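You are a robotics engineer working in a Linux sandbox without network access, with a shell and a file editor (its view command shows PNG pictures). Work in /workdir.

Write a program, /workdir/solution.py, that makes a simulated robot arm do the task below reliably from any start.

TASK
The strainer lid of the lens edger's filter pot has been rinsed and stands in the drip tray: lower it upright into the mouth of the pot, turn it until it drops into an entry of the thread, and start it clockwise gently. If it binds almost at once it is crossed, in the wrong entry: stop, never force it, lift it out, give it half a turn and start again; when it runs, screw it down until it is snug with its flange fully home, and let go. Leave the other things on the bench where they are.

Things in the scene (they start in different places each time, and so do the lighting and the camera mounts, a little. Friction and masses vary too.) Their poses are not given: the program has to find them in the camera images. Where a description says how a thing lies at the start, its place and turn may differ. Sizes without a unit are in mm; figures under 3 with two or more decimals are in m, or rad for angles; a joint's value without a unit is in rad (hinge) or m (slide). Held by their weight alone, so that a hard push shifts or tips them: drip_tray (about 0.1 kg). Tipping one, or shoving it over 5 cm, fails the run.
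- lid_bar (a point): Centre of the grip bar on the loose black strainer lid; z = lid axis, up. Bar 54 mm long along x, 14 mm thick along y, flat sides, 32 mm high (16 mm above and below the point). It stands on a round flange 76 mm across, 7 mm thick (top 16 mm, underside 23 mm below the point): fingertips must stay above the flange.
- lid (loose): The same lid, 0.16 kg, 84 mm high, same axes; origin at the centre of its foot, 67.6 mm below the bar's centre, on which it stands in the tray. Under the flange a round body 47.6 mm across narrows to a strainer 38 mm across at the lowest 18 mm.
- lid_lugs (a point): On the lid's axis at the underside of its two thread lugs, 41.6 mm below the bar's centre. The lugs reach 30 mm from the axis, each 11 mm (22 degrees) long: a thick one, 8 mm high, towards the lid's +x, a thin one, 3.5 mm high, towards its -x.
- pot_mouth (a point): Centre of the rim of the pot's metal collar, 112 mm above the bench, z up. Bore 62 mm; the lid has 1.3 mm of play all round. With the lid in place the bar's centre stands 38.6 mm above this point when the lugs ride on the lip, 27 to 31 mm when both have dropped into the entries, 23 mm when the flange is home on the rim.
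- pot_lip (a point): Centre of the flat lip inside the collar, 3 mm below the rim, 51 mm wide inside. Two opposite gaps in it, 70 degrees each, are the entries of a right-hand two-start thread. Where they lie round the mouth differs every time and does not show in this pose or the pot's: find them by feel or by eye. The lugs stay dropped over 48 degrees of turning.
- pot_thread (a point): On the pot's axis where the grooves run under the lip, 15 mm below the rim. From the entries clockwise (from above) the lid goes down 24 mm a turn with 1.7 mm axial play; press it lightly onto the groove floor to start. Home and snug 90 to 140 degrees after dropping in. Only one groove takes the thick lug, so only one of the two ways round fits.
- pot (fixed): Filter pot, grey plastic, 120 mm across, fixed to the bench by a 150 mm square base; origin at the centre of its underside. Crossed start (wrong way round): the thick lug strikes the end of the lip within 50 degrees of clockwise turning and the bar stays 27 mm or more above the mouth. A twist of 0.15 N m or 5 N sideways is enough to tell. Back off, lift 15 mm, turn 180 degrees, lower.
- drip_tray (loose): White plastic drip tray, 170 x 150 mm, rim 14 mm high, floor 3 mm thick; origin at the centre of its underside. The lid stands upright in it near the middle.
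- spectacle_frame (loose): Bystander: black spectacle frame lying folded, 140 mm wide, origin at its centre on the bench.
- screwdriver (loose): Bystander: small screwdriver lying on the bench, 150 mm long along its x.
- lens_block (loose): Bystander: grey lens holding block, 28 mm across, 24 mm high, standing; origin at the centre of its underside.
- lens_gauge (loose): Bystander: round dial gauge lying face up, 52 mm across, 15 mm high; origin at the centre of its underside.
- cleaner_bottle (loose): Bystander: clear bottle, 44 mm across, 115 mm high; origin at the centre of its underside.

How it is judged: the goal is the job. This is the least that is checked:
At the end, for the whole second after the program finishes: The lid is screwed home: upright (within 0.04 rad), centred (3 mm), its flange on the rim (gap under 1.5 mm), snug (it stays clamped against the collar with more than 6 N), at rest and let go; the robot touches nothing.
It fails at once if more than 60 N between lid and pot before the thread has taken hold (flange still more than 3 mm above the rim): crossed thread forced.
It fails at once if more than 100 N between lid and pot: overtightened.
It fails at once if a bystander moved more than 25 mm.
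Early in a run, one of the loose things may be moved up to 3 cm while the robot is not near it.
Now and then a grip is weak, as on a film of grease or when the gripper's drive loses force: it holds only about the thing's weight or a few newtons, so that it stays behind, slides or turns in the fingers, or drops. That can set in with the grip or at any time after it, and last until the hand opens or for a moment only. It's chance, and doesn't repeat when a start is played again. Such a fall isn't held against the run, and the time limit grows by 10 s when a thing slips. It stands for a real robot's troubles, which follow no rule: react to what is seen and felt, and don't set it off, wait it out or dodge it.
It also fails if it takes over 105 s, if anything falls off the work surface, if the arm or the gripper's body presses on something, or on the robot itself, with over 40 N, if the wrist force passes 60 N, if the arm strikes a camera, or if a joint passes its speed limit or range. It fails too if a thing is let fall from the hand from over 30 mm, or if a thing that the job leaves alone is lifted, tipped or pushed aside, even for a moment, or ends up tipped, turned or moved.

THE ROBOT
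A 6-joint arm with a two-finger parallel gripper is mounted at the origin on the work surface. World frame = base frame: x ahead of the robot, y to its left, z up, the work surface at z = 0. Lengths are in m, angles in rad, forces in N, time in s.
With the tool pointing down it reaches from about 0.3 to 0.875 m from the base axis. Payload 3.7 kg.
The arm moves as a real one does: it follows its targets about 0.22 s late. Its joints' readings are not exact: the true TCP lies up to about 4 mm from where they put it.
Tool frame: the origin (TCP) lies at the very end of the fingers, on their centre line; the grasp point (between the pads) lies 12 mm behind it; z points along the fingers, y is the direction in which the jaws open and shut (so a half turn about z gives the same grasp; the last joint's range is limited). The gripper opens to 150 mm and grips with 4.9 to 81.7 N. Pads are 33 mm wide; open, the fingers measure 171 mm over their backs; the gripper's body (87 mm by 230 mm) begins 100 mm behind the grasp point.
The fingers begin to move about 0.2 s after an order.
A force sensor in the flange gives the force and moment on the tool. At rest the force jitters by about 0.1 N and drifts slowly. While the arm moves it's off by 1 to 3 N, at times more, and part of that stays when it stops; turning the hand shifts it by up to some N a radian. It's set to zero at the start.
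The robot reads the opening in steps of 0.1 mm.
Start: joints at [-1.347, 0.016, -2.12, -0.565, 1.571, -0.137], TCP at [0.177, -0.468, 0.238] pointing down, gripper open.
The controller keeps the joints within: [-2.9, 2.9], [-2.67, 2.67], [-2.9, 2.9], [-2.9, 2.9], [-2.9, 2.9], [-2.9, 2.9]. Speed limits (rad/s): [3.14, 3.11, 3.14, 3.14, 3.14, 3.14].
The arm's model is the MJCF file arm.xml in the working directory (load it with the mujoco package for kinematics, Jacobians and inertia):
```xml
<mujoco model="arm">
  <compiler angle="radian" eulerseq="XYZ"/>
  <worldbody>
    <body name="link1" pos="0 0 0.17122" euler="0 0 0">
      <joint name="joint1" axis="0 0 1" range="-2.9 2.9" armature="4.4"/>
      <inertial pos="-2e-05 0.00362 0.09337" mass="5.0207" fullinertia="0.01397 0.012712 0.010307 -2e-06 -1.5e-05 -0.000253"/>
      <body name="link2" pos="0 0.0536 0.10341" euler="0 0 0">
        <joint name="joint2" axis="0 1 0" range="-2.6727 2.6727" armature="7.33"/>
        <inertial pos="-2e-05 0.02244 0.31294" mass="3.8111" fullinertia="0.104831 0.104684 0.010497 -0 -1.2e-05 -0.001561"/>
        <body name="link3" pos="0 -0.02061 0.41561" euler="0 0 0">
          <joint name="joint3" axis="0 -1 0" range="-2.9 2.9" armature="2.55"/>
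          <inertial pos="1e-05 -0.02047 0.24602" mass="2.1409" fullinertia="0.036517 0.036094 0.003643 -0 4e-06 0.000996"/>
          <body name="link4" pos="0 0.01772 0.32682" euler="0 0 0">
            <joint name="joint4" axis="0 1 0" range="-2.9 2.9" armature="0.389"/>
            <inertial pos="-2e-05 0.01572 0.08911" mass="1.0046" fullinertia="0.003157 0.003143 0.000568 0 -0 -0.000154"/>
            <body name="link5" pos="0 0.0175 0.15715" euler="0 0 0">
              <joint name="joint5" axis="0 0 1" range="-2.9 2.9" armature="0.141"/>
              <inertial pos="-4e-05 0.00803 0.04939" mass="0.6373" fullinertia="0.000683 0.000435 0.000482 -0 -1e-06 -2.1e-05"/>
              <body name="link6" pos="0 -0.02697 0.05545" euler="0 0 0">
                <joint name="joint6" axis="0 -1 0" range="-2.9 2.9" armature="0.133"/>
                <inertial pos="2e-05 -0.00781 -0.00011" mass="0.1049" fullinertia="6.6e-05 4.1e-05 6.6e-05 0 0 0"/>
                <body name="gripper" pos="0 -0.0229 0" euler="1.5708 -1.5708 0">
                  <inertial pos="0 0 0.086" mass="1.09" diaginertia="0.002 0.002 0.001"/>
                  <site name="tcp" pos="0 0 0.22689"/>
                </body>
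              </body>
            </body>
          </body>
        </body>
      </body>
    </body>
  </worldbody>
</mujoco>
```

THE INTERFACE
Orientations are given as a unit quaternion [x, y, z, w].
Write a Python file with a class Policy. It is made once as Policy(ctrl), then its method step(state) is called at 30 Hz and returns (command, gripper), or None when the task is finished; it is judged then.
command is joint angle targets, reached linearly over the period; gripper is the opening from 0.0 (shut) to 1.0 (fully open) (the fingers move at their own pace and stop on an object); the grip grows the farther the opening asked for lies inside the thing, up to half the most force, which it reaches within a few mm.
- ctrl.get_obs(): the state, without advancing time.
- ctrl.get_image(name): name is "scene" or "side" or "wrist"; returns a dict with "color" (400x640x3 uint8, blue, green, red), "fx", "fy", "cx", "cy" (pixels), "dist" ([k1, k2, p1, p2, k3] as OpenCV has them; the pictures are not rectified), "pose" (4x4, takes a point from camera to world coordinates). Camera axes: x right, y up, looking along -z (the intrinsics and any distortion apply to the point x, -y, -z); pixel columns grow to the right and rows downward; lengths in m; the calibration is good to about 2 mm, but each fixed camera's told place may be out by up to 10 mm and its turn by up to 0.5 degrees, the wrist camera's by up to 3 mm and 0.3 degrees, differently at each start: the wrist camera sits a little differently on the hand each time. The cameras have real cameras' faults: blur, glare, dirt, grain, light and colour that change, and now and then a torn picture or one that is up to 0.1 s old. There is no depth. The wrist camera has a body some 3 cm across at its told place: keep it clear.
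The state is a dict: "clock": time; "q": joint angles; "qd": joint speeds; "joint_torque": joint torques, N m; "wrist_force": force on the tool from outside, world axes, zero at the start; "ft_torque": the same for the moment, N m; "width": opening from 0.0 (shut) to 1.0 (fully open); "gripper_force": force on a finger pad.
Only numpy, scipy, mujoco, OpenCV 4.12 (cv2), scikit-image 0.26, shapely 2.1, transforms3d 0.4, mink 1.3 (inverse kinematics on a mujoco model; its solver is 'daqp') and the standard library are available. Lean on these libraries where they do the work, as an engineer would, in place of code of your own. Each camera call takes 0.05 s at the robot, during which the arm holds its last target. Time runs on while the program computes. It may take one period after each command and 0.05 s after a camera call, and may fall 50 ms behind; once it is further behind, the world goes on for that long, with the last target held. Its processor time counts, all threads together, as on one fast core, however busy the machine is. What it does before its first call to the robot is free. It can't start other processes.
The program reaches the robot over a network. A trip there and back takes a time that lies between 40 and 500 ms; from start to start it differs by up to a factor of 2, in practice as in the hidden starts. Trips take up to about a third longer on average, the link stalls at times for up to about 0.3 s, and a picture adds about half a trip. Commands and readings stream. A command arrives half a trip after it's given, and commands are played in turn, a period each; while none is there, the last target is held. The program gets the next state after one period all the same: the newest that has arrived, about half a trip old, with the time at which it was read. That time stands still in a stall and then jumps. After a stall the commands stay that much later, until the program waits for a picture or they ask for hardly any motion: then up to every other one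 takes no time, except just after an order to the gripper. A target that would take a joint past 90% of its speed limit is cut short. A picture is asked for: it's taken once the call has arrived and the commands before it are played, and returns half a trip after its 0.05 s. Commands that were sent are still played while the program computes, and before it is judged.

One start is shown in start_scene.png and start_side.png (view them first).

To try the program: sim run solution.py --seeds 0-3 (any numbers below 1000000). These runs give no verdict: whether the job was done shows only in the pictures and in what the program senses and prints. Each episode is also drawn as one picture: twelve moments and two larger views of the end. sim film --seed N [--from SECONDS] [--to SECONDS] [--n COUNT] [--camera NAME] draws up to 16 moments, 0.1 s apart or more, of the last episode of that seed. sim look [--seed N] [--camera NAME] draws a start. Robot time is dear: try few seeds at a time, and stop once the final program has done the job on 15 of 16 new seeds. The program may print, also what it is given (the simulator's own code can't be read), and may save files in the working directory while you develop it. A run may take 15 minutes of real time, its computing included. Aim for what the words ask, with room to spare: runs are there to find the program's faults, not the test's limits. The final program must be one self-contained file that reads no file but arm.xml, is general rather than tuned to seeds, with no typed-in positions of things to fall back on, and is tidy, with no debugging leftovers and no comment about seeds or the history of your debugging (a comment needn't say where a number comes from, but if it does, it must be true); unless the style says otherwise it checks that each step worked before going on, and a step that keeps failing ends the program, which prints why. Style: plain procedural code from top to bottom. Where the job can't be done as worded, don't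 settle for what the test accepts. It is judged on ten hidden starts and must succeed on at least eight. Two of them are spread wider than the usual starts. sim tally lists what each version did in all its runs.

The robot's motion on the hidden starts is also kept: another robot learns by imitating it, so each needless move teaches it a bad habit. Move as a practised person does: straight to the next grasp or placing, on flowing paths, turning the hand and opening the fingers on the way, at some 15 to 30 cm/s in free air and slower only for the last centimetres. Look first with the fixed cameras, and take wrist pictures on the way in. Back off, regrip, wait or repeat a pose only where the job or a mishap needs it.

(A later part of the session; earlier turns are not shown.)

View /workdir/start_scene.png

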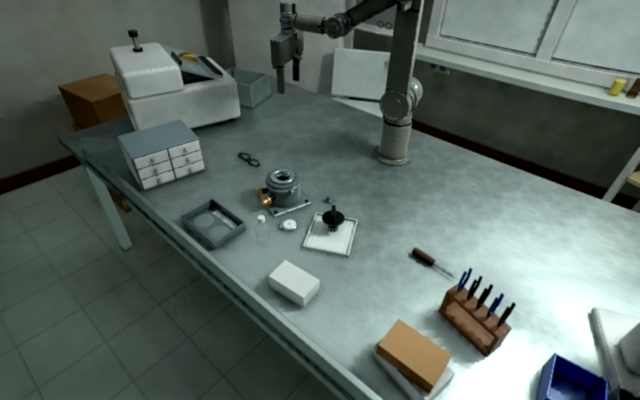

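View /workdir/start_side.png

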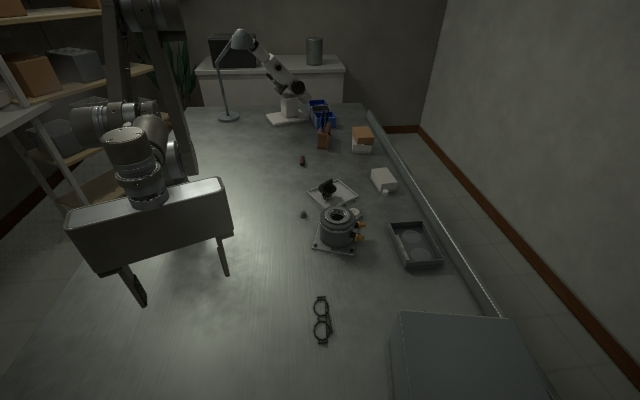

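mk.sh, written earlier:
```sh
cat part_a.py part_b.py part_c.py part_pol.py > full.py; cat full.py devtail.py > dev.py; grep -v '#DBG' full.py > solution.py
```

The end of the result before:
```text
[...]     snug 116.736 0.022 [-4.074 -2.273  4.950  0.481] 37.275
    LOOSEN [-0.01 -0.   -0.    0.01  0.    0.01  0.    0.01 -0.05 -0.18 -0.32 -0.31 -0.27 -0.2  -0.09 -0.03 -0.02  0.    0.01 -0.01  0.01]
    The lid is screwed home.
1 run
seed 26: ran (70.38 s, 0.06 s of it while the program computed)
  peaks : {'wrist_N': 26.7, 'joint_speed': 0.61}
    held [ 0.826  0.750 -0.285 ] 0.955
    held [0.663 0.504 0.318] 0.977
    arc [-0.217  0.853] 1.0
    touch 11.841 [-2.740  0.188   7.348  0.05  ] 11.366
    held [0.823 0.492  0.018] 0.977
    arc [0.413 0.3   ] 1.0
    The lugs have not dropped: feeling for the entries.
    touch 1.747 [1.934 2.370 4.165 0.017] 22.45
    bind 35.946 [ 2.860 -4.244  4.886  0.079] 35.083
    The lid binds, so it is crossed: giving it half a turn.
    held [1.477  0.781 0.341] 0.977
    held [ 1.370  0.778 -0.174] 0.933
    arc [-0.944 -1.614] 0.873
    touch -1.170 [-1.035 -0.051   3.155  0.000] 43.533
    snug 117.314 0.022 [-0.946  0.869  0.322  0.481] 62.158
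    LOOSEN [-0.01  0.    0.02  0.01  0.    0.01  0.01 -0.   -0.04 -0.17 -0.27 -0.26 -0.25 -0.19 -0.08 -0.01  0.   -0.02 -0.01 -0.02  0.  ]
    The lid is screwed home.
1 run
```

```bash
cd /workdir && sh mk.sh; wc solution.py; cat solution.py | sed -n 1,520p
```

```bash
cd /workdir && cat solution.py | sed -n '521,$p'
```

```text
  920  4947 39278 solution.py
"""Screw the strainer lid into the filter pot.

The fixed cameras find the lid and the pot, the wrist camera refines each on the
way in, and the thread is started and tightened by feel.

A pose is [x, y, z, yaw] of the hand pointing straight down; clockwise, seen from
above, is falling yaw. The steps are generators that yield one command a period.
"""
from collections import deque
from types import SimpleNamespace

import cv2
import mink
import mujoco
import numpy as np
from scipy.ndimage import convolve1d, uniform_filter1d
from scipy.optimize import least_squares

PERIOD = 1 / 30
DEG = np.pi / 180

# Lid and pot (m, rad)
FLANGE_RADIUS = 0.0368      # as it appears between its knurls
KNURL_PITCH = 15 * DEG      # the first knurl is in line with the bar
FLANGE_THICKNESS = 0.007
FLANGE_ABOVE_FOOT = 0.0516  # the flange's top face
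BAR_HEIGHT = 0.032
BAR_THICKNESS = 0.014
FLANGE_IN_TRAY = 0.0546     # its height while the lid stands in the tray
RIM_Z = 0.112
LIP_Z = 0.109
COLLAR_RADIUS = 0.0429
ENTRY_WIDTH = 70 * DEG
THREAD_LEAD = 0.024 / (2 * np.pi)

# Heights of the bar's centre above the mouth
BAR_IN_ENTRY = 0.029        # lugs on the groove floor in the middle of the entries
BAR_DROPPED = 0.0345        # any lower, the lugs are not on the lip
BAR_ABOVE_MOUTH = 0.052     # only the narrow strainer is in the mouth

# Clockwise turns from the middle of the entries
TURN_INSERT = 14 * DEG
TURN_MAY_BIND = 20 * DEG
TURN_BIND = 24 * DEG
TURN_RUNS = 28.5 * DEG      # a crossed lid cannot get this far
TURN_HOME = 88 * DEG        # the flange reaches the rim; then the play is taken up
TURN_MAY_TIGHTEN = 110 * DEG
TURN_LIMIT = 135 * DEG

# What is felt (N, N m)
TOUCH_FORCE = 3.0
PRESS_FORCE = (2.5, 7.0)    # light press onto the groove floor: from, to
RUNNING_FORCE = (-2.0, 5.0)
BIND_FORCE = 5.0
BIND_TWIST = 0.15
SNUG_TWIST = 0.48
FIRM_GRIP = 35.0            # a sound grip gives 41

# Brightness patterns seen from above: (outer radius, relative brightness)
POT_PATTERN = [(0.023, -1.0), (0.030, 0.2), (0.043, 1.0), (0.058, -0.1)]
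LID_PATTERN = [(0.037, -1.0), (0.060, 1.0)]

ALL_ROUND = np.arange(0, 360, 3) * DEG
LEVEL_SLACK = (10, 10, 0.01)    # for fitting an outline whose height is known (mm)

# Silhouette edges of the fully open +y finger in the tool frame (mm)
FINGER_EDGES = [((15.5, 87.6, -70), (15.5, 85.8, -3)),
                ((12.0, 75.75, -1), (-12.0, 75.75, -1)),
                ((-18.0, 78.5, -4), (-18.0, 78.5, -45))]

# Robot
FULL_OPENING = 0.150
ARM_SIDE_OFFSET = 0.0682    # of the tool axis from the plane through the base axis
FREE_SPEED = 0.28
FREE_TURN_RATE = 110 * DEG
WRIST_RANGE = 2.86
TIP_CLEARANCE = 0.007       # fingertips above the flange
LOOK_Z = 0.160              # fingertips clear of the pot and the bottle
CARRY_Z = 0.195             # the lid's foot clear of the pot and the bottle
SENSOR_TO_LUGS = 0.27
PAD_WIDTH = 0.033
GRIP_OPENING = 0.006
LOOSE_OPENING = 0.0143      # the pads just drive the bar
EASED_OPENING = 0.028
CLEAR_OPENING = 0.072       # the hand can turn round the bar
LIFT_DRIFT = 0.0013         # joint friction draws the hand towards the base as it starts to rise
SLIP = 0.0045               # the lid has moved in the fingers by at least this
SINK_SPEED = 0.009
COMPLIANCE = 0.00015        # m/s for each N


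class GiveUp(Exception):
    """A step keeps failing."""


class LidLost(GiveUp):
    """The lid is no longer between the fingers."""


# ---------------------------------------------------------------- geometry

def heading(angle):
    """Horizontal unit vector(s) at the given angle(s)."""
    return np.stack([np.cos(angle), np.sin(angle), np.zeros_like(angle)], -1)


def nearest(angle, wanted, period=np.pi):
    """The angle plus whole periods that lies nearest to the wanted one."""
    return angle + period * np.round((wanted - angle) / period)


def grid(xs, ys, z):
    x, y = np.meshgrid(xs, ys)
    return np.stack([x, y, np.full_like(x, z)], -1)


def patch(centre, reach, step):
    span = np.arange(-reach, reach + step / 2, step)
    return grid(centre[0] + span, centre[1] + span, centre[2])


# ---------------------------------------------------------------- pictures

def take_picture(robot, camera):
    pic = robot.ctrl.get_image(camera)
    grey = cv2.cvtColor(pic["color"], cv2.COLOR_BGR2GRAY).astype(np.float32)
    pic["grey"] = np.log(cv2.GaussianBlur(grey, (0, 0), 0.7) + 8)
    if camera == "wrist":
        if robot.told_mount is None:
            robot.told_mount = np.linalg.inv(tool_frame(robot, robot.state["q"])) @ pic["pose"]
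        pic["tool"] = pic["pose"] @ np.linalg.inv(robot.told_mount)
        pic["pose"] = pic["pose"] @ robot.mount_correction
    return pic


def project(pic, points):
    local = (points - pic["pose"][:3, 3]) @ pic["pose"][:3, :3]
    x, y = local[..., 0] / -local[..., 2], local[..., 1] / local[..., 2]
    k1, k2, p1, p2, k3 = pic["dist"]
    r2 = np.minimum(x * x + y * y, 1.5)
    radial = 1 + r2 * (k1 + r2 * (k2 + r2 * k3))
    u = x * radial + 2 * p1 * x * y + p2 * (r2 + 2 * x * x)
    v = y * radial + 2 * p2 * x * y + p1 * (r2 + 2 * y * y)
    return np.stack([pic["fx"] * u + pic["cx"], pic["fy"] * v + pic["cy"]], -1)


def brightness(pic, pixels):
    """Log brightness at a 2-D array of pixel positions."""
    return cv2.remap(pic["grey"], pixels.astype(np.float32), None, cv2.INTER_LINEAR,
                     borderMode=cv2.BORDER_REPLICATE)


def view_at(pic, points):
    return brightness(pic, project(pic, points))


def pattern_score(view, step, pattern, noise):
    """Normalised correlation of a top view with a pattern of concentric rings."""
    n = int(pattern[-1][0] / step)
    radius = np.hypot(*np.mgrid[-n:n + 1, -n:n + 1]) * step
    disc = (radius < pattern[-1][0]).astype(np.float32)
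    disc /= disc.sum()
    kernel = np.select([radius < r for r, _ in pattern], [level for _, level in pattern])
    kernel -= (kernel * disc).sum()
    kernel *= disc / np.sqrt((kernel ** 2 * disc).sum())
    variance = cv2.filter2D(view ** 2, -1, disc) - cv2.filter2D(view, -1, disc) ** 2
    return cv2.filter2D(view, -1, kernel) / np.sqrt(np.maximum(variance, 0) + noise ** 2)


def roundness_score(view, step, inner, outer):
    """How well the edges between two radii run in circles round each point."""
    gy, gx = np.gradient(view)
    strength = gx * gx + gy * gy + 0.015 ** 2
    n = int(outer / step)
    y, x = np.mgrid[-n:n + 1, -n:n + 1] * step
    radius, angle = np.hypot(x, y), np.arctan2(y, x)
    weight = ((radius > inner) & (radius < outer)) / np.maximum(radius, step)
    weight /= weight.sum()
    return (cv2.filter2D((gx * gx - gy * gy) / strength, -1, weight * np.cos(2 * angle))
            + cv2.filter2D(2 * gx * gy / strength, -1, weight * np.sin(2 * angle)))


def pot_score(view, step):
    return pattern_score(view, step, POT_PATTERN, 0.05) + roundness_score(view, step, 0.02, 0.062)


def lid_score(view, step):
    return pattern_score(view, step, LID_PATTERN, 0.15)


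def find_on_bench(pics, score, z, away_from=None):
    """Best place within reach on which the fixed cameras agree, and its mean score."""
    step = 0.004
    points = grid(np.arange(0.15, 0.90, step), np.arange(-0.55, 0.55, step), z)
    slack = np.ones((5, 5))
    scores = [cv2.dilate(score(view_at(pic, points), step), slack) for pic in pics]
    total = cv2.GaussianBlur(np.mean(scores, 0), (0, 0), 1.5)
    reach = np.linalg.norm(points[..., :2], axis=-1)
    total[(reach < 0.28) | (reach > 0.88)] = -1
    if away_from is not None:
        total[np.linalg.norm((points - away_from)[..., :2], axis=-1) < 0.11] = -1
    return points.reshape(-1, 3)[total.argmax()], total.max()


def rough_bar_yaw(pics, flange):
    """Bar direction whose silhouette suits the fixed cameras' pictures best."""
    step, reach = 0.002, 0.08
    yaws = np.arange(0, np.pi, 10 * DEG)
    scores = np.zeros(len(yaws))
    ring = heading(np.arange(24) * 15 * DEG)
    down = np.array([0, 0, -1.0])
    disc = np.r_[FLANGE_RADIUS * ring, FLANGE_RADIUS * ring + FLANGE_THICKNESS * down]
    body = np.r_[0.024 * ring, 0.019 * ring + FLANGE_ABOVE_FOOT * down]
    for pic in pics:
        view = view_at(pic, patch(flange, reach + 0.016, step))
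        eye = pic["pose"][:3, 3] - flange
        for i, yaw in enumerate(yaws):
            bar = np.array([a * 0.027 * heading(yaw) + b * 0.007 * heading(yaw + np.pi / 2) - h * down
                            for a in (-1, 1) for b in (-1, 1) for h in (0, BAR_HEIGHT)])
            mask = np.full([2 * round(reach / step) + 1] * 2, 255, np.uint8)
            for part in (disc, body, bar):
                flat = (eye + (part - eye) * eye[2] / (eye[2] - part[:, 2:]))[:, :2]
                hull = cv2.convexHull(np.rint((flat + reach) / step * 16).astype(np.int32))
                cv2.fillConvexPoly(mask, hull, 0, cv2.LINE_8, 4)
            near = cv2.dilate(255 - mask, np.ones((11, 11)))
            template = cv2.GaussianBlur(mask.astype(np.float32), (0, 0), 1)
            scores[i] += cv2.matchTemplate(view, template, cv2.TM_CCOEFF_NORMED, mask=near).max()
    return yaws[scores.argmax()]


def fit_outline(pic, points, tangents, slack, reach):
    """Shift a 3-D outline onto the picture's edges.

    The brighter side lies to the right of the tangents. slack is the expected size of
    the shift and reach how far to search, both in mm along x, y and z. Returns the
    shift in m and the share of the outline that found its edge.
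    """
    pixels = project(pic, points)
    along = project(pic, points + 1e-4 * tangents) - pixels
    normals = along[:, ::-1] * [-1, 1] / np.linalg.norm(along, axis=1, keepdims=True)
    gain = np.stack([((project(pic, points + d) - pixels) * normals).sum(1) for d in np.eye(3) / 1000], 1)
    offsets = np.arange(-30, 30.1, 0.25)
    edges = np.gradient(brightness(pic, pixels[:, None] + offsets[:, None] * normals[:, None]), 0.25, axis=1)
    trials = np.stack(np.meshgrid(*[np.arange(-r, r + 0.1, 0.5) for r in reach]), -1).reshape(-1, 3)
    index = np.clip(np.rint((trials @ gain.T + 30) * 4).astype(int), 0, len(offsets) - 1)
    shift = trials[np.tanh(edges / 0.08)[np.arange(len(points)), index].sum(1).argmax()]
    for window in (3.0, 2.5):
        near = abs(offsets - (gain @ shift)[:, None]) <= window
        best = np.where(near, edges, -1).argmax(1)
        shift = least_squares(lambda s: np.r_[gain @ s - offsets[best], 0.5 * s / slack], shift,
                              loss="soft_l1", f_scale=0.5).x
    on_edge = (abs(gain @ shift - offsets[best]) < 1.5) & (edges[np.arange(len(points)), best] > 0.02)
    return shift / 1000, on_edge.mean()


def fit_fingers(pic):
    """How far off the open fingers appear (world axes), and the fit's quality."""
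    tool, points, tangents = pic["tool"], [], []
    for side in (1, -1):
        for edge in FINGER_EDGES:
            start, end = np.array(edge) * [1, side, 1] / 1000
            points.append(np.linspace(start, end, 12))
            tangents.append(np.tile(side * (end - start) / np.linalg.norm(end - start), (12, 1)))
    return fit_outline(pic, np.vstack(points) @ tool[:3, :3].T + tool[:3, 3],
                       np.vstack(tangents) @ tool[:3, :3].T, (2, 2, 2), (5, 5, 0))


def fit_circle(pic, centre, radius, angles, dark_inside, slack, reach):
    """Centre of a level circle, seen at the given angles, and the fit's quality."""
    tangents = heading(angles + (np.pi / 2 if dark_inside else -np.pi / 2))
    shift, quality = fit_outline(pic, centre + radius * heading(angles), tangents, slack, reach)
    return centre + shift, quality


def between_knurls(yaw, first, last):
    """Angles on the flange's plain edge, from one knurl to another, counted from the bar."""
    gaps = yaw + (np.arange(first, last) + 0.5) * KNURL_PITCH
    return (gaps[:, None] + np.array([-1.5, 0, 1.5]) * DEG).ravel()


def bar_yaw(pic, flange):
    """Direction of the bar, from the long edges of its top face."""
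    yaws = np.arange(0, np.pi, 1.5 * DEG)
    along, across = np.meshgrid(np.linspace(-0.022, 0.022, 23), np.arange(-0.010, 0.0101, 0.0005))
    points = (flange + [0, 0, BAR_HEIGHT] + along[..., None] * heading(yaws)[:, None, None]
              + across[..., None] * heading(yaws + np.pi / 2)[:, None, None])
    view = view_at(pic, points.reshape(-1, along.shape[1], 3)).reshape(points.shape[:3])
    edges = np.tanh(np.gradient(view, axis=1) / 0.03).mean(2) ** 2
    score = np.sqrt(edges[:, :15].sum(1)) + np.sqrt(edges[:, -15:].sum(1))
    return yaws[uniform_filter1d(score, 3, mode="wrap").argmax()]


def entry_yaw(pic, mouth):
    """Direction of the two opposite gaps in the lip: dark stretches with a step at each end."""
    angles = np.arange(360) * DEG
    radii = np.linspace(0.0263, 0.029, 6)
    lip = view_at(pic, [mouth[0], mouth[1], LIP_Z] + radii[:, None, None] * heading(angles)).mean(0)
    half, score = round(ENTRY_WIDTH / 2 / DEG), np.zeros(360)
    for width in (5, 11, 21):
        smooth = uniform_filter1d(lip, width, mode="wrap")
        rise = np.tanh((np.roll(smooth, -(width // 2 + 1)) - np.roll(smooth, width // 2 + 1)) / 0.4)
        score += np.roll(rise, -half) - np.roll(rise, half)
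    return angles[(score[:180] + score[180:]).argmax()]


def best_nearby(pic, score, expected, reach):
    step = 0.002
    points = patch(expected, reach + 0.062, step)
    total = score(view_at(pic, points), step)
    total[np.linalg.norm(points - expected, axis=-1) > reach] = -1
    return points.reshape(-1, 3)[total.argmax()], total.max()


def measure_lid(pic, expected):
    """Flange centre and bar direction of the lid standing near the expected place, or None."""
    centre, score = best_nearby(pic, lid_score, expected, 0.07)
    centre, _ = fit_circle(pic, centre, FLANGE_RADIUS, ALL_ROUND, True, LEVEL_SLACK, (6, 6, 0))
    yaw = bar_yaw(pic, centre)
    # In the pot the lid may stand on the lip or in the entries, so there its height is fitted too.
    slack, reach = ((10, 10, 10), (3, 3, 8)) if expected[2] > RIM_Z else (LEVEL_SLACK, (2, 2, 0))
    centre, quality = fit_circle(pic, centre, FLANGE_RADIUS, between_knurls(yaw, 0, 24), True, slack, reach)
    return (centre, yaw) if score > 0.4 and quality > 0.55 else None


def measure_pot(pic, expected):
    """Centre of the mouth and direction of the entries, or None."""
    centre, score = best_nearby(pic, pot_score, expected, 0.04)
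    for reach in (6, 1):
        centre, quality = fit_circle(pic, centre, COLLAR_RADIUS, ALL_ROUND, False, LEVEL_SLACK, (reach, reach, 0))
    return (centre, entry_yaw(pic, centre)) if score > 0.6 and quality > 0.55 else None


def measure_held_lid(pic):
    """Where the flange is, from where a good grip has it (in the tool's axes), or None."""
    tool = pic["tool"]
    usual = tool[:3, 3] + TIP_CLEARANCE * tool[:3, 2]
    centre, angles = usual - [0, 0, 0.008], between_knurls(np.arctan2(tool[1, 0], tool[0, 0]), -8, 7)
    for reach in ((4, 4, 15), (1, 1, 1)):
        centre, quality = fit_circle(pic, centre, FLANGE_RADIUS, angles, True, (5, 5, 20), reach)
    return (centre - usual) @ tool[:3, :3] if quality > 0.55 else None


def measure_collar_arc(pic, expected):
    """Centre of the mouth from the part of the collar that shows past the lid above it, or None."""
    angles = np.arctan2(pic["tool"][1, 0], pic["tool"][0, 0]) + np.arange(-70, 71, 2) * DEG
    centre = np.r_[expected[:2], RIM_Z]
    for reach in (5, 1):
        centre, quality = fit_circle(pic, centre, COLLAR_RADIUS, angles, False, LEVEL_SLACK, (reach, reach, 0))
    return centre if quality > 0.6 else None


# ---------------------------------------------------------------- moving

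def tool_frame(robot, q):
    robot.kinematics.update(q)
    return robot.kinematics.get_transform_frame_to_world("tcp", "site").as_matrix()


def actual_pose(robot):
    """The pose that the latest joint readings give."""
    q = robot.state["q"]
    tool = tool_frame(robot, q)
    yaw = nearest(np.arctan2(tool[1, 0], tool[0, 0]), q[0] - q[5], 2 * np.pi)
    return np.r_[tool[:3, 3] + robot.pivot * heading(yaw), yaw]


def command(robot):
    """Joint targets for robot.pose, and the gripper order."""
    forward = heading(robot.pose[3])
    rotation = np.column_stack([forward, heading(robot.pose[3] - np.pi / 2), [0, 0, -1]])
    robot.ik_task.set_target(mink.SE3.from_rotation_and_translation(
        mink.SO3.from_matrix(rotation), robot.pose[:3] - robot.pivot * forward))
    robot.kinematics.update(robot.q)
    for _ in range(2):
        velocity = mink.solve_ik(robot.kinematics, [robot.ik_task], 1.0, "daqp", damping=1e-8)
        robot.kinematics.integrate_inplace(velocity, 1.0)
    robot.q = robot.kinematics.q.copy()
    return robot.q, robot.opening / FULL_OPENING


def yaw_for_wrist(place, wrist_angle):
    """The hand's yaw over this place when the last joint stands at wrist_angle."""
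    base = np.arctan2(place[1], place[0]) - np.arcsin(ARM_SIDE_OFFSET / np.hypot(place[0], place[1]))
    return base - wrist_angle


def within_wrist_range(place, yaw):
    return np.clip(yaw, yaw_for_wrist(place, WRIST_RANGE), yaw_for_wrist(place, -WRIST_RANGE))


def hold(robot, seconds):
    for _ in range(round(seconds / PERIOD)):
        yield command(robot)


def plan_path(start, legs, blend):
    """Poses, one a period, through legs of (pose, speed) with rounded corners.

    The legs run straight in cylinder coordinates, so long ones swing clear of the base.
    """
    poses = np.array([start] + [pose for pose, _ in legs])
    moves = np.diff(poses, axis=0)
    durations = np.maximum(np.linalg.norm(moves[:, :3], axis=1) / [speed for _, speed in legs],
                           abs(moves[:, 3]) / FREE_TURN_RATE)
    times = np.r_[0, np.cumsum(durations + 1e-6)]
    knots = [np.hypot(poses[:, 0], poses[:, 1]), np.arctan2(poses[:, 1], poses[:, 0]), poses[:, 2], poses[:, 3]]
    half = round(blend / PERIOD / 2)
    ticks = np.arange(-half + 1, np.ceil(times[-1] / PERIOD) + half + 1) * PERIOD
    window = np.hanning(2 * half + 3)[1:-1]
    radius, angle, z, yaw = [convolve1d(np.interp(ticks, times, k), window / window.sum(), mode="nearest")
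                             for k in knots]
    return np.column_stack([radius * np.cos(angle), radius * np.sin(angle), z, yaw])


def glide(robot, *legs, blend=0.6):
    for pose in plan_path(robot.pose, legs, blend):
        robot.pose = pose
        yield command(robot)


def look(robot, measure, *args):
    """Measure something in a wrist picture, with a second try for a spoilt picture."""
    yield from hold(robot, 0.27)
    for _ in range(2):
        robot.picture = take_picture(robot, "wrist")
        found = measure(robot.picture, *args)
        if found is not None:
            return found
    return None


# ---------------------------------------------------------------- feeling

def sense(robot, state):
    """Note the new readings; robot.felt is [x force, y force, z force, twist] on the lid."""
    robot.stale = robot.stale + 1 if robot.state and state["clock"] == robot.state["clock"] else 0
    robot.state = state
    # The moments tell the sideways force with less noise and drift than the force readings.
    moment = state["ft_torque"]
    robot.readings.append([-moment[1] / SENSOR_TO_LUGS, moment[0] / SENSOR_TO_LUGS,
                           state["wrist_force"][2], moment[2]])
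    robot.felt = np.mean(list(robot.readings)[-2:], 0) - robot.tare


def zero_forces(robot):
    robot.tare = np.mean(robot.readings, 0)
    robot.felt = np.zeros(4)


def side_force(robot):
    return np.linalg.norm(robot.felt[:2])


def gap(robot):
    return robot.state["width"] * FULL_OPENING


def grip_is_firm(robot):
    return robot.state["gripper_force"] > FIRM_GRIP and abs(gap(robot) - BAR_THICKNESS) < 0.002


def check_held(robot):
    if gap(robot) < BAR_THICKNESS - 0.003:
        raise LidLost("the lid has slipped out of the fingers")


def note_lid_in_hand(robot, offset):
    """Take account of where the lid sits in the hand, without moving the hand."""
    if offset is not None:
        robot.pose = robot.pose + np.r_[(offset[0] - robot.pivot) * heading(robot.pose[3]), 0]
        robot.pivot = offset[0]
        robot.sag = offset[2] if abs(offset[2]) > SLIP else 0.0


def bar_height(robot, pose):
    return pose[2] - TIP_CLEARANCE - robot.sag + BAR_HEIGHT / 2 - robot.mouth[2]


def hand_height(robot, bar):
    return bar + TIP_CLEARANCE + robot.sag - BAR_HEIGHT / 2 + robot.mouth[2]


def turned(robot, pose):
    return robot.entry - pose[3]


def turn_available(robot):
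    """How far from the middle of the entries the wrist can take the lid."""
    return robot.entry - yaw_for_wrist(robot.mouth, WRIST_RANGE)


def comply(robot, climb=0.0, turn=0.0, press=(-np.inf, np.inf)):
    """One period of motion in the mouth that gives way to side forces; turn is clockwise.

    The downward force is kept within press. The hand waits while the link stalls.
    """
    check_held(robot)
    if np.linalg.norm(robot.felt[:3]) > 40:
        robot.pose = actual_pose(robot)
        raise GiveUp("the lid is jammed in the mouth")
    if robot.stale < 3:
        excess = robot.felt[:3] - np.clip(robot.felt[:3], [-0.7, -0.7, press[0]], [0.7, 0.7, press[1]])
        robot.pose = robot.pose + np.r_[COMPLIANCE * excess + [0, 0, climb], -turn] * PERIOD
    return command(robot)


# ---------------------------------------------------------------- the hand

def close_fingers(robot):
    """Grip the bar. True once the grip is firm."""
    robot.opening, squeezing = GRIP_OPENING, 0
    for _ in range(round(2.0 / PERIOD)):
        yield command(robot)
        if grip_is_firm(robot):
            return True
        check_held(robot)
        squeezing += gap(robot) < LOOSE_OPENING - 0.0001 and not robot.stale
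        if squeezing > 8:
            break
    return False
```

```text


def open_fingers(robot, opening):
    robot.opening = opening
    for _ in range(round(2.5 / PERIOD)):
        yield command(robot)
        if gap(robot) > min(opening - 0.008, 0.04) and robot.state["gripper_force"] < 1:
            return
    raise GiveUp("the fingers do not open")


def grip(robot):
    for _ in range(4):
        if (yield from close_fingers(robot)):
            return
        print("The grip is weak: gripping afresh.")
        yield from open_fingers(robot, EASED_OPENING)
    raise GiveUp("the grip on the lid stays weak")


def regrip(robot, pose, half_turn_back=False):
    """Leave the lid standing where it is and grip it afresh at the given pose."""
    yield from open_fingers(robot, CLEAR_OPENING if half_turn_back else EASED_OPENING)
    if half_turn_back:
        pose = pose + [0, 0, 0, np.pi]
        robot.entry += np.pi
    yield from glide(robot, (pose, 0.1), blend=0.4)
    robot.sag = 0.0
    yield from grip(robot)
    zero_forces(robot)


def regrip_in_place(robot, half_turn_back=False):
    now = actual_pose(robot)
    # A bar that lags behind the hand wedges the pads apart.
    lag = np.clip((gap(robot) - BAR_THICKNESS) / PAD_WIDTH, 0, 30 * DEG)
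    yaw = robot.pose[3] if half_turn_back and lag < DEG else now[3] + lag
    yield from regrip(robot, np.r_[robot.pose[:2], now[2] - robot.sag, yaw], half_turn_back)


# ---------------------------------------------------------------- fetching the lid

def calibrate_wrist_camera(robot):
    """Correct the camera's told seat on the hand by where it sees the open fingers."""
    for _ in range(3):
        pic = take_picture(robot, "wrist")
        shift, quality = fit_fingers(pic)
        if quality > 0.6:
            robot.mount_correction[:3, 3] = -pic["pose"][:3, :3].T @ shift
            return
    print("The wrist camera does not show the fingers well: using its told place.")


def survey(robot):
    """From the fixed cameras: roughly the lid's flange, its bar's direction and the pot's mouth."""
    for _ in range(3):
        pics = [take_picture(robot, camera) for camera in ("scene", "side")]
        lid, lid_match = find_on_bench(pics, lid_score, FLANGE_IN_TRAY)
        pot, pot_match = find_on_bench(pics, pot_score, RIM_Z, away_from=lid)
        if lid_match > 0.45 and pot_match > 0.55:
            return lid, rough_bar_yaw(pics, lid), pot
    raise GiveUp("the fixed cameras do not show the lid and the pot")


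def look_at_lid(robot, lid, yaw, height):
    """Move in over the lid and measure it. None if it does not stand there."""
    robot.opening = 0.080
    yield from glide(robot, (np.r_[lid[:2], height, within_wrist_range(lid, yaw)], FREE_SPEED))
    return (yield from look(robot, measure_lid, lid))


def grip_bar(robot, lid, yaw):
    yaw = nearest(yaw, robot.pose[3])
    if within_wrist_range(lid, yaw) != yaw:
        yaw = nearest(yaw, yaw_for_wrist(lid, 0))
    robot.opening = 0.036
    yield from glide(robot, (np.r_[lid[:2], lid[2] + BAR_HEIGHT + 0.02, yaw], 0.2),
                     (np.r_[lid[:2], lid[2] + TIP_CLEARANCE, yaw], 0.12), blend=0.4)
    yield from grip(robot)


def carry(robot, *legs, blend=0.6, abort_below=0.0):
    """Glide with the lid. False, and cut short, if the grip is felt to fail below abort_below."""
    for step in glide(robot, *legs, blend=blend):
        check_held(robot)
        if robot.pose[2] < abort_below and not grip_is_firm(robot):
            return False
        yield step
    return True


def carry_to_pot(robot, pot):
    """Lift the lid and carry it to just short of the pot, where the camera sees past it."""
    start = robot.pose.copy()
    bearing = np.arctan2(pot[1] - start[1], pot[0] - start[0])
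    yaw = np.clip(yaw_for_wrist(pot, -65 * DEG), bearing - 75 * DEG, bearing + 75 * DEG)
    standoff = 0.082 + 0.022 * abs(np.sin(yaw - bearing))
    view = np.r_[(pot - standoff * heading(bearing))[:2], CARRY_Z, yaw]
    risen = start + (view - start) * min(1, 0.03 / np.linalg.norm((view - start)[:2]))
    risen[2] = CARRY_Z
    legs = [(np.r_[start[:2], CARRY_Z - 0.02, start[3]], 0.22), (risen, FREE_SPEED), (view, FREE_SPEED)]
    for _ in range(5):
        if (yield from carry(robot, *legs, abort_below=start[2] + 0.02)):
            return
        print("The grip is weak: gripping afresh.")
        robot.opening = EASED_OPENING
        yield from glide(robot, (start, 0.1), blend=0.2)
        yield from open_fingers(robot, EASED_OPENING)
        yield from grip(robot)
    raise GiveUp("the grip on the lid stays weak")


def centre_over_mouth(robot):
    """Line the lid up with the collar from a picture that shows both."""
    offset = yield from look(robot, measure_held_lid)
    check_held(robot)
    note_lid_in_hand(robot, offset)
    centre = measure_collar_arc(robot.picture, robot.mouth)
    if centre is not None and offset is not None:
        # The jaws centre the bar, so an offset along them is the camera's error.
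        robot.mouth[:2] = (centre - offset[1] * robot.picture["tool"][:3, 1])[:2]
    robot.pose = np.r_[robot.mouth[:2], robot.pose[2:]]


def start_sinking(robot):
    """Centre the lid, then zero the forces over the first millimetres down, while it hangs free."""
    yield from centre_over_mouth(robot)
    for _ in range(robot.readings.maxlen + 4):
        robot.pose = robot.pose - [0, 0, SINK_SPEED * PERIOD, 0]
        yield command(robot)
    zero_forces(robot)


def dip_into_mouth(robot, pot):
    """Find the mouth and its entries, line the lid up with them and dip the strainer in."""
    found = yield from look(robot, measure_pot, pot)
    check_held(robot)
    if found is None:
        raise GiveUp("the wrist camera does not show the pot's mouth")
    robot.mouth, entry = found
    note_lid_in_hand(robot, measure_held_lid(robot.picture))
    # Of the two ways round, take the nearer that leaves the wrist room to screw the lid home.
    lowest = yaw_for_wrist(robot.mouth, WRIST_RANGE) + TURN_LIMIT
    highest = yaw_for_wrist(robot.mouth, -WRIST_RANGE) + TURN_INSERT
    robot.entry = nearest(entry, np.clip(robot.pose[3] + TURN_INSERT, lowest + np.pi / 2, highest - np.pi / 2))
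    above = np.r_[robot.mouth[:2], CARRY_Z + robot.sag, robot.entry - TURN_INSERT]
    dipped = np.r_[robot.mouth[:2], hand_height(robot, BAR_ABOVE_MOUTH), above[3]]
    yield from carry(robot, (above, 0.2), (dipped, 0.07), blend=0.4)
    yield from start_sinking(robot)


# ---------------------------------------------------------------- starting the thread

def above_floor(robot, pose):
    """Height of the lugs over the floor of the entries."""
    return bar_height(robot, pose) - (BAR_IN_ENTRY - THREAD_LEAD * turned(robot, pose))


def lower_until_touch(robot):
    """Sink the lid until it bears on something, or a slipping grip has let it stay behind."""
    while (height := above_floor(robot, robot.pose)) > -0.005:
        # Well above the floor a light touch is only the lid brushing the bore.
        if robot.felt[2] > TOUCH_FORCE * (2 if above_floor(robot, actual_pose(robot)) > 0.005 else 1):
            robot.pose[2] = max(robot.pose[2], actual_pose(robot)[2] - 0.0003)
            return
        yield comply(robot, climb=-SINK_SPEED if height > 0.0015 else -SINK_SPEED / 3)


def feel_for_entry(robot):
    """Turn the lid on the lip under a light press until it drops, anticlockwise while the wrist can."""
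    rate = -20 * DEG
    for _ in range(round(18 / PERIOD)):
        if bar_height(robot, actual_pose(robot)) < BAR_DROPPED + 0.002:
            break
        if abs(robot.felt[3]) > 2.5 * BIND_TWIST:
            robot.pose[3] = actual_pose(robot)[3]
            break
        ahead = robot.pose[3] - rate * PERIOD
        if within_wrist_range(robot.mouth, ahead) != ahead:
            rate = -rate
        if robot.felt[2] > PRESS_FORCE[0]:
            yield comply(robot, turn=rate, press=PRESS_FORCE)
        else:
            yield comply(robot, climb=-SINK_SPEED / 2)
    robot.entry = nearest(robot.entry, robot.pose[3])
    if abs(turned(robot, robot.pose)) > TURN_RUNS:
        robot.entry, robot.doubt = robot.pose[3], TURN_BIND


def drop_into_entry(robot):
    """Lower the lid until its lugs bear on the groove floor."""
    for _ in range(4):
        yield from lower_until_touch(robot)
        if abs(above_floor(robot, actual_pose(robot))) > SLIP or robot.sag:
            yield from centre_over_mouth(robot)
        if robot.sag:
            print("The lid has slipped in the fingers: gripping afresh.")
            yield from regrip_in_place(robot)
        if bar_height(robot, actual_pose(robot)) < BAR_DROPPED + 0.001:
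            robot.mouth[2] += above_floor(robot, actual_pose(robot))
            return
        print("The lugs have not dropped: feeling for the entries.")
        robot.pose[:2] += np.clip(robot.mouth[:2] - actual_pose(robot)[:2], -0.002, 0.002)
        yield from feel_for_entry(robot)
    raise GiveUp("the lid does not drop into an entry")


def drive(robot, rate):
    """One period of clockwise turning down the thread, with the grip eased.

    Held tight, a slightly tilted lid catches or wedges; eased, it levels itself on the groove floor.
    """
    robot.opening = LOOSE_OPENING
    descending = turned(robot, robot.pose) < TURN_HOME
    return comply(robot, climb=-THREAD_LEAD * rate * descending, turn=rate, press=RUNNING_FORCE)


def bar_follows(robot):
    """False once the bar lags behind the hand and wedges the pads apart."""
    return gap(robot) < BAR_THICKNESS + 0.002


def thread_runs(robot):
    """Start the lid gently clockwise. False if it binds."""
    slow_from, runs_at = TURN_MAY_BIND - robot.doubt, TURN_RUNS + robot.doubt
    if turn_available(robot) < runs_at + 5 * DEG:
        yield from regrip_in_place(robot, half_turn_back=True)
    least_side = np.inf
    while turned(robot, actual_pose(robot)) < runs_at:
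        least_side = min(least_side, side_force(robot))
        pushed_aside = side_force(robot) > least_side + BIND_FORCE and robot.felt[3] > BIND_TWIST / 2
        if robot.felt[3] > BIND_TWIST or pushed_aside or not bar_follows(robot):
            if robot.doubt:
                robot.entry, robot.doubt = actual_pose(robot)[3] + TURN_BIND, 3 * DEG
            return False
        to_go = slow_from - turned(robot, robot.pose)
        yield drive(robot, np.clip(3 * DEG + 2 * to_go, 3 * DEG, 25 * DEG))
    return True


def lift_out(robot):
    """Back the crossed lid off until both lugs are clear of the lip's ends, then lift it."""
    robot.pose[3] = within_wrist_range(robot.mouth, actual_pose(robot)[3] + 2 * DEG)
    resting = np.r_[robot.mouth[:2], 0, within_wrist_range(robot.mouth, robot.pose[3] + 11 * DEG)]
    resting[2] = hand_height(robot, BAR_IN_ENTRY - THREAD_LEAD * turned(robot, resting))
    yield from glide(robot, (resting, 0.05), blend=0.3)
    yield from grip(robot)
    lifted = np.r_[resting[:2], hand_height(robot, BAR_ABOVE_MOUTH), resting[3]]
    outward = np.r_[resting[:2] / np.linalg.norm(resting[:2]), 0, 0]
    for _ in range(4):
        robot.pose = robot.pose + LIFT_DRIFT * outward
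        yield from glide(robot, (lifted + LIFT_DRIFT * outward, 0.06), blend=0.4)
        offset = yield from look(robot, measure_held_lid)
        if grip_is_firm(robot) and offset is not None and offset[2] < SLIP + 0.002:
            return
        print("The grip has given way: setting the lid back and gripping afresh.")
        if offset is not None:
            lowered = resting + [0, 0, offset[2] + 0.004, 0]
            yield from glide(robot, (lowered, 0.05), blend=0.4)
        yield from regrip(robot, resting)
    raise GiveUp("the lid cannot be lifted out")


def half_turn(robot):
    """Bring the lifted lid over the entries the other way round, anticlockwise if the wrist can."""
    room = yaw_for_wrist(robot.mouth, -WRIST_RANGE) - (robot.entry + np.pi)
    robot.entry += np.pi if room > -18 * DEG else -np.pi
    yaw = within_wrist_range(robot.mouth, robot.entry - TURN_INSERT + robot.doubt)
    yield from carry(robot, (np.r_[robot.mouth[:2], robot.pose[2], yaw], 0.05), blend=0.4)
    yield from start_sinking(robot)


def start_thread(robot):
    for _ in range(4):
        yield from drop_into_entry(robot)
        if (yield from thread_runs(robot)):
            return
        print("The lid binds, so it is crossed: giving it half a turn.")
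        yield from lift_out(robot)
        yield from half_turn(robot)
    raise GiveUp("the lid binds either way round")


# ---------------------------------------------------------------- screwing it home

def screw(robot, stop):
    """Screw the lid on, briskly at first and slowly at the end.

    True once it resists; False at the turn given as stop, or if the grip gives way.
    """
    slow_from, rate = min(TURN_MAY_TIGHTEN - robot.doubt, stop), 3 * DEG
    while robot.felt[3] < SNUG_TWIST:
        turn = turned(robot, robot.pose)
        if turn > stop - 0.5 * DEG or not bar_follows(robot):
            return False
        if turned(robot, actual_pose(robot)) < slow_from - 3 * DEG:
            # The sensor's zero shifts as the hand turns.
            robot.tare[3] += np.clip(0.1 * robot.felt[3], -0.004, 0.004)
        creep = np.interp(robot.felt[3], [0.1, 0.3], [2.2 * DEG, 1.0 * DEG])
        rate = min(rate + 90 * DEG * PERIOD, 40 * DEG, creep + 3 * max(slow_from - turn, 0))
        yield drive(robot, rate)
    robot.pose[3] = actual_pose(robot)[3]
    return True


def screw_home(robot):
    limit = TURN_LIMIT + robot.doubt
    for _ in range(6):
        short_of_room = turn_available(robot) < limit
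        stop = min(turn_available(robot), TURN_HOME + 10 * DEG - robot.doubt) if short_of_room else limit
        if (yield from screw(robot, stop)):
            if turned(robot, robot.pose) < TURN_HOME + 12 * DEG - robot.doubt:
                raise GiveUp("the lid binds in the thread before it is home")
            return
        if turned(robot, robot.pose) > limit - DEG:
            raise GiveUp("the lid does not come snug")
        yield from regrip_in_place(robot, half_turn_back=short_of_room)
    raise GiveUp("the lid keeps slipping in the fingers")


def let_go(robot):
    yield from open_fingers(robot, EASED_OPENING)
    yield from glide(robot, (robot.pose + [0, 0, 0.06, 0], 0.15), blend=0.4)
    yield from hold(robot, 0.3)


# ---------------------------------------------------------------- the job

def look_for_lost_lid(robot):
    """Look where the lid left the fingers: in the mouth if the hand was over it, else on the bench."""
    robot.pivot = robot.sag = 0.0
    here = actual_pose(robot)
    lid = np.r_[here[:2], FLANGE_IN_TRAY]
    if robot.mouth is not None and np.linalg.norm((lid - robot.mouth)[:2]) < 0.02:
        lid = robot.mouth + [0, 0, BAR_DROPPED - BAR_HEIGHT / 2]
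    return (yield from look_at_lid(robot, lid, here[3], max(LOOK_Z, here[2] + 0.02, lid[2] + 0.09)))


def fetch_and_start(robot, lid, yaw, pot):
    if lid[2] > RIM_Z:
        yield from grip_bar(robot, np.r_[robot.mouth[:2], lid[2]], yaw)
        robot.entry = nearest(robot.entry, robot.pose[3])
        zero_forces(robot)
    else:
        yield from grip_bar(robot, lid, yaw)
        yield from carry_to_pot(robot, pot)
        yield from dip_into_mouth(robot, pot)
    yield from start_thread(robot)


def job(robot):
    calibrate_wrist_camera(robot)
    lid, yaw, pot = survey(robot)
    found = yield from look_at_lid(robot, lid, nearest(yaw, yaw_for_wrist(lid, -30 * DEG)), LOOK_Z)
    for _ in range(5):
        if found is None:
            lid, yaw, _ = survey(robot)
            found = yield from look_at_lid(robot, lid, nearest(yaw, yaw_for_wrist(lid, -30 * DEG)), CARRY_Z)
        if found is None:
            raise GiveUp("the lid is not seen standing upright")
        try:
            yield from fetch_and_start(robot, *found, pot)
            break
        except LidLost:
            print("The lid has slipped out of the fingers: looking for it.")
            found = yield from look_for_lost_lid(robot)
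    else:
        raise GiveUp("the lid keeps slipping out of the fingers")
    yield from screw_home(robot)
    yield from let_go(robot)
    print("The lid is screwed home.")


def run(robot):
    robot.q = robot.state["q"].copy()
    robot.pose = actual_pose(robot)
    try:
        yield from job(robot)
    except GiveUp as reason:
        print(f"Stopped: {reason}.")


class Policy:
    def __init__(self, ctrl):
        self.robot = SimpleNamespace(
            ctrl=ctrl,
            kinematics=mink.Configuration(mujoco.MjModel.from_xml_path("arm.xml")),
            ik_task=mink.FrameTask("tcp", "site", position_cost=1.0, orientation_cost=1.0),
            state=None, stale=0,            # newest readings, and for how many periods they have stood still
            readings=deque(maxlen=8), tare=np.zeros(4), felt=np.zeros(4),
            q=None, pose=None, opening=FULL_OPENING,    # what is commanded
            picture=None, told_mount=None, mount_correction=np.eye(4),
            pivot=0.0, sag=0.0,             # the lid in the hand: along the tool's x, and downward
            mouth=None, entry=None,         # the mouth's centre, and the hand's yaw with the lugs mid-entry
            doubt=0.0)                      # added uncertainty of that yaw
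        self.steps = run(self.robot)

    def step(self, state):
        sense(self.robot, state)
        return next(self.steps, None)
```

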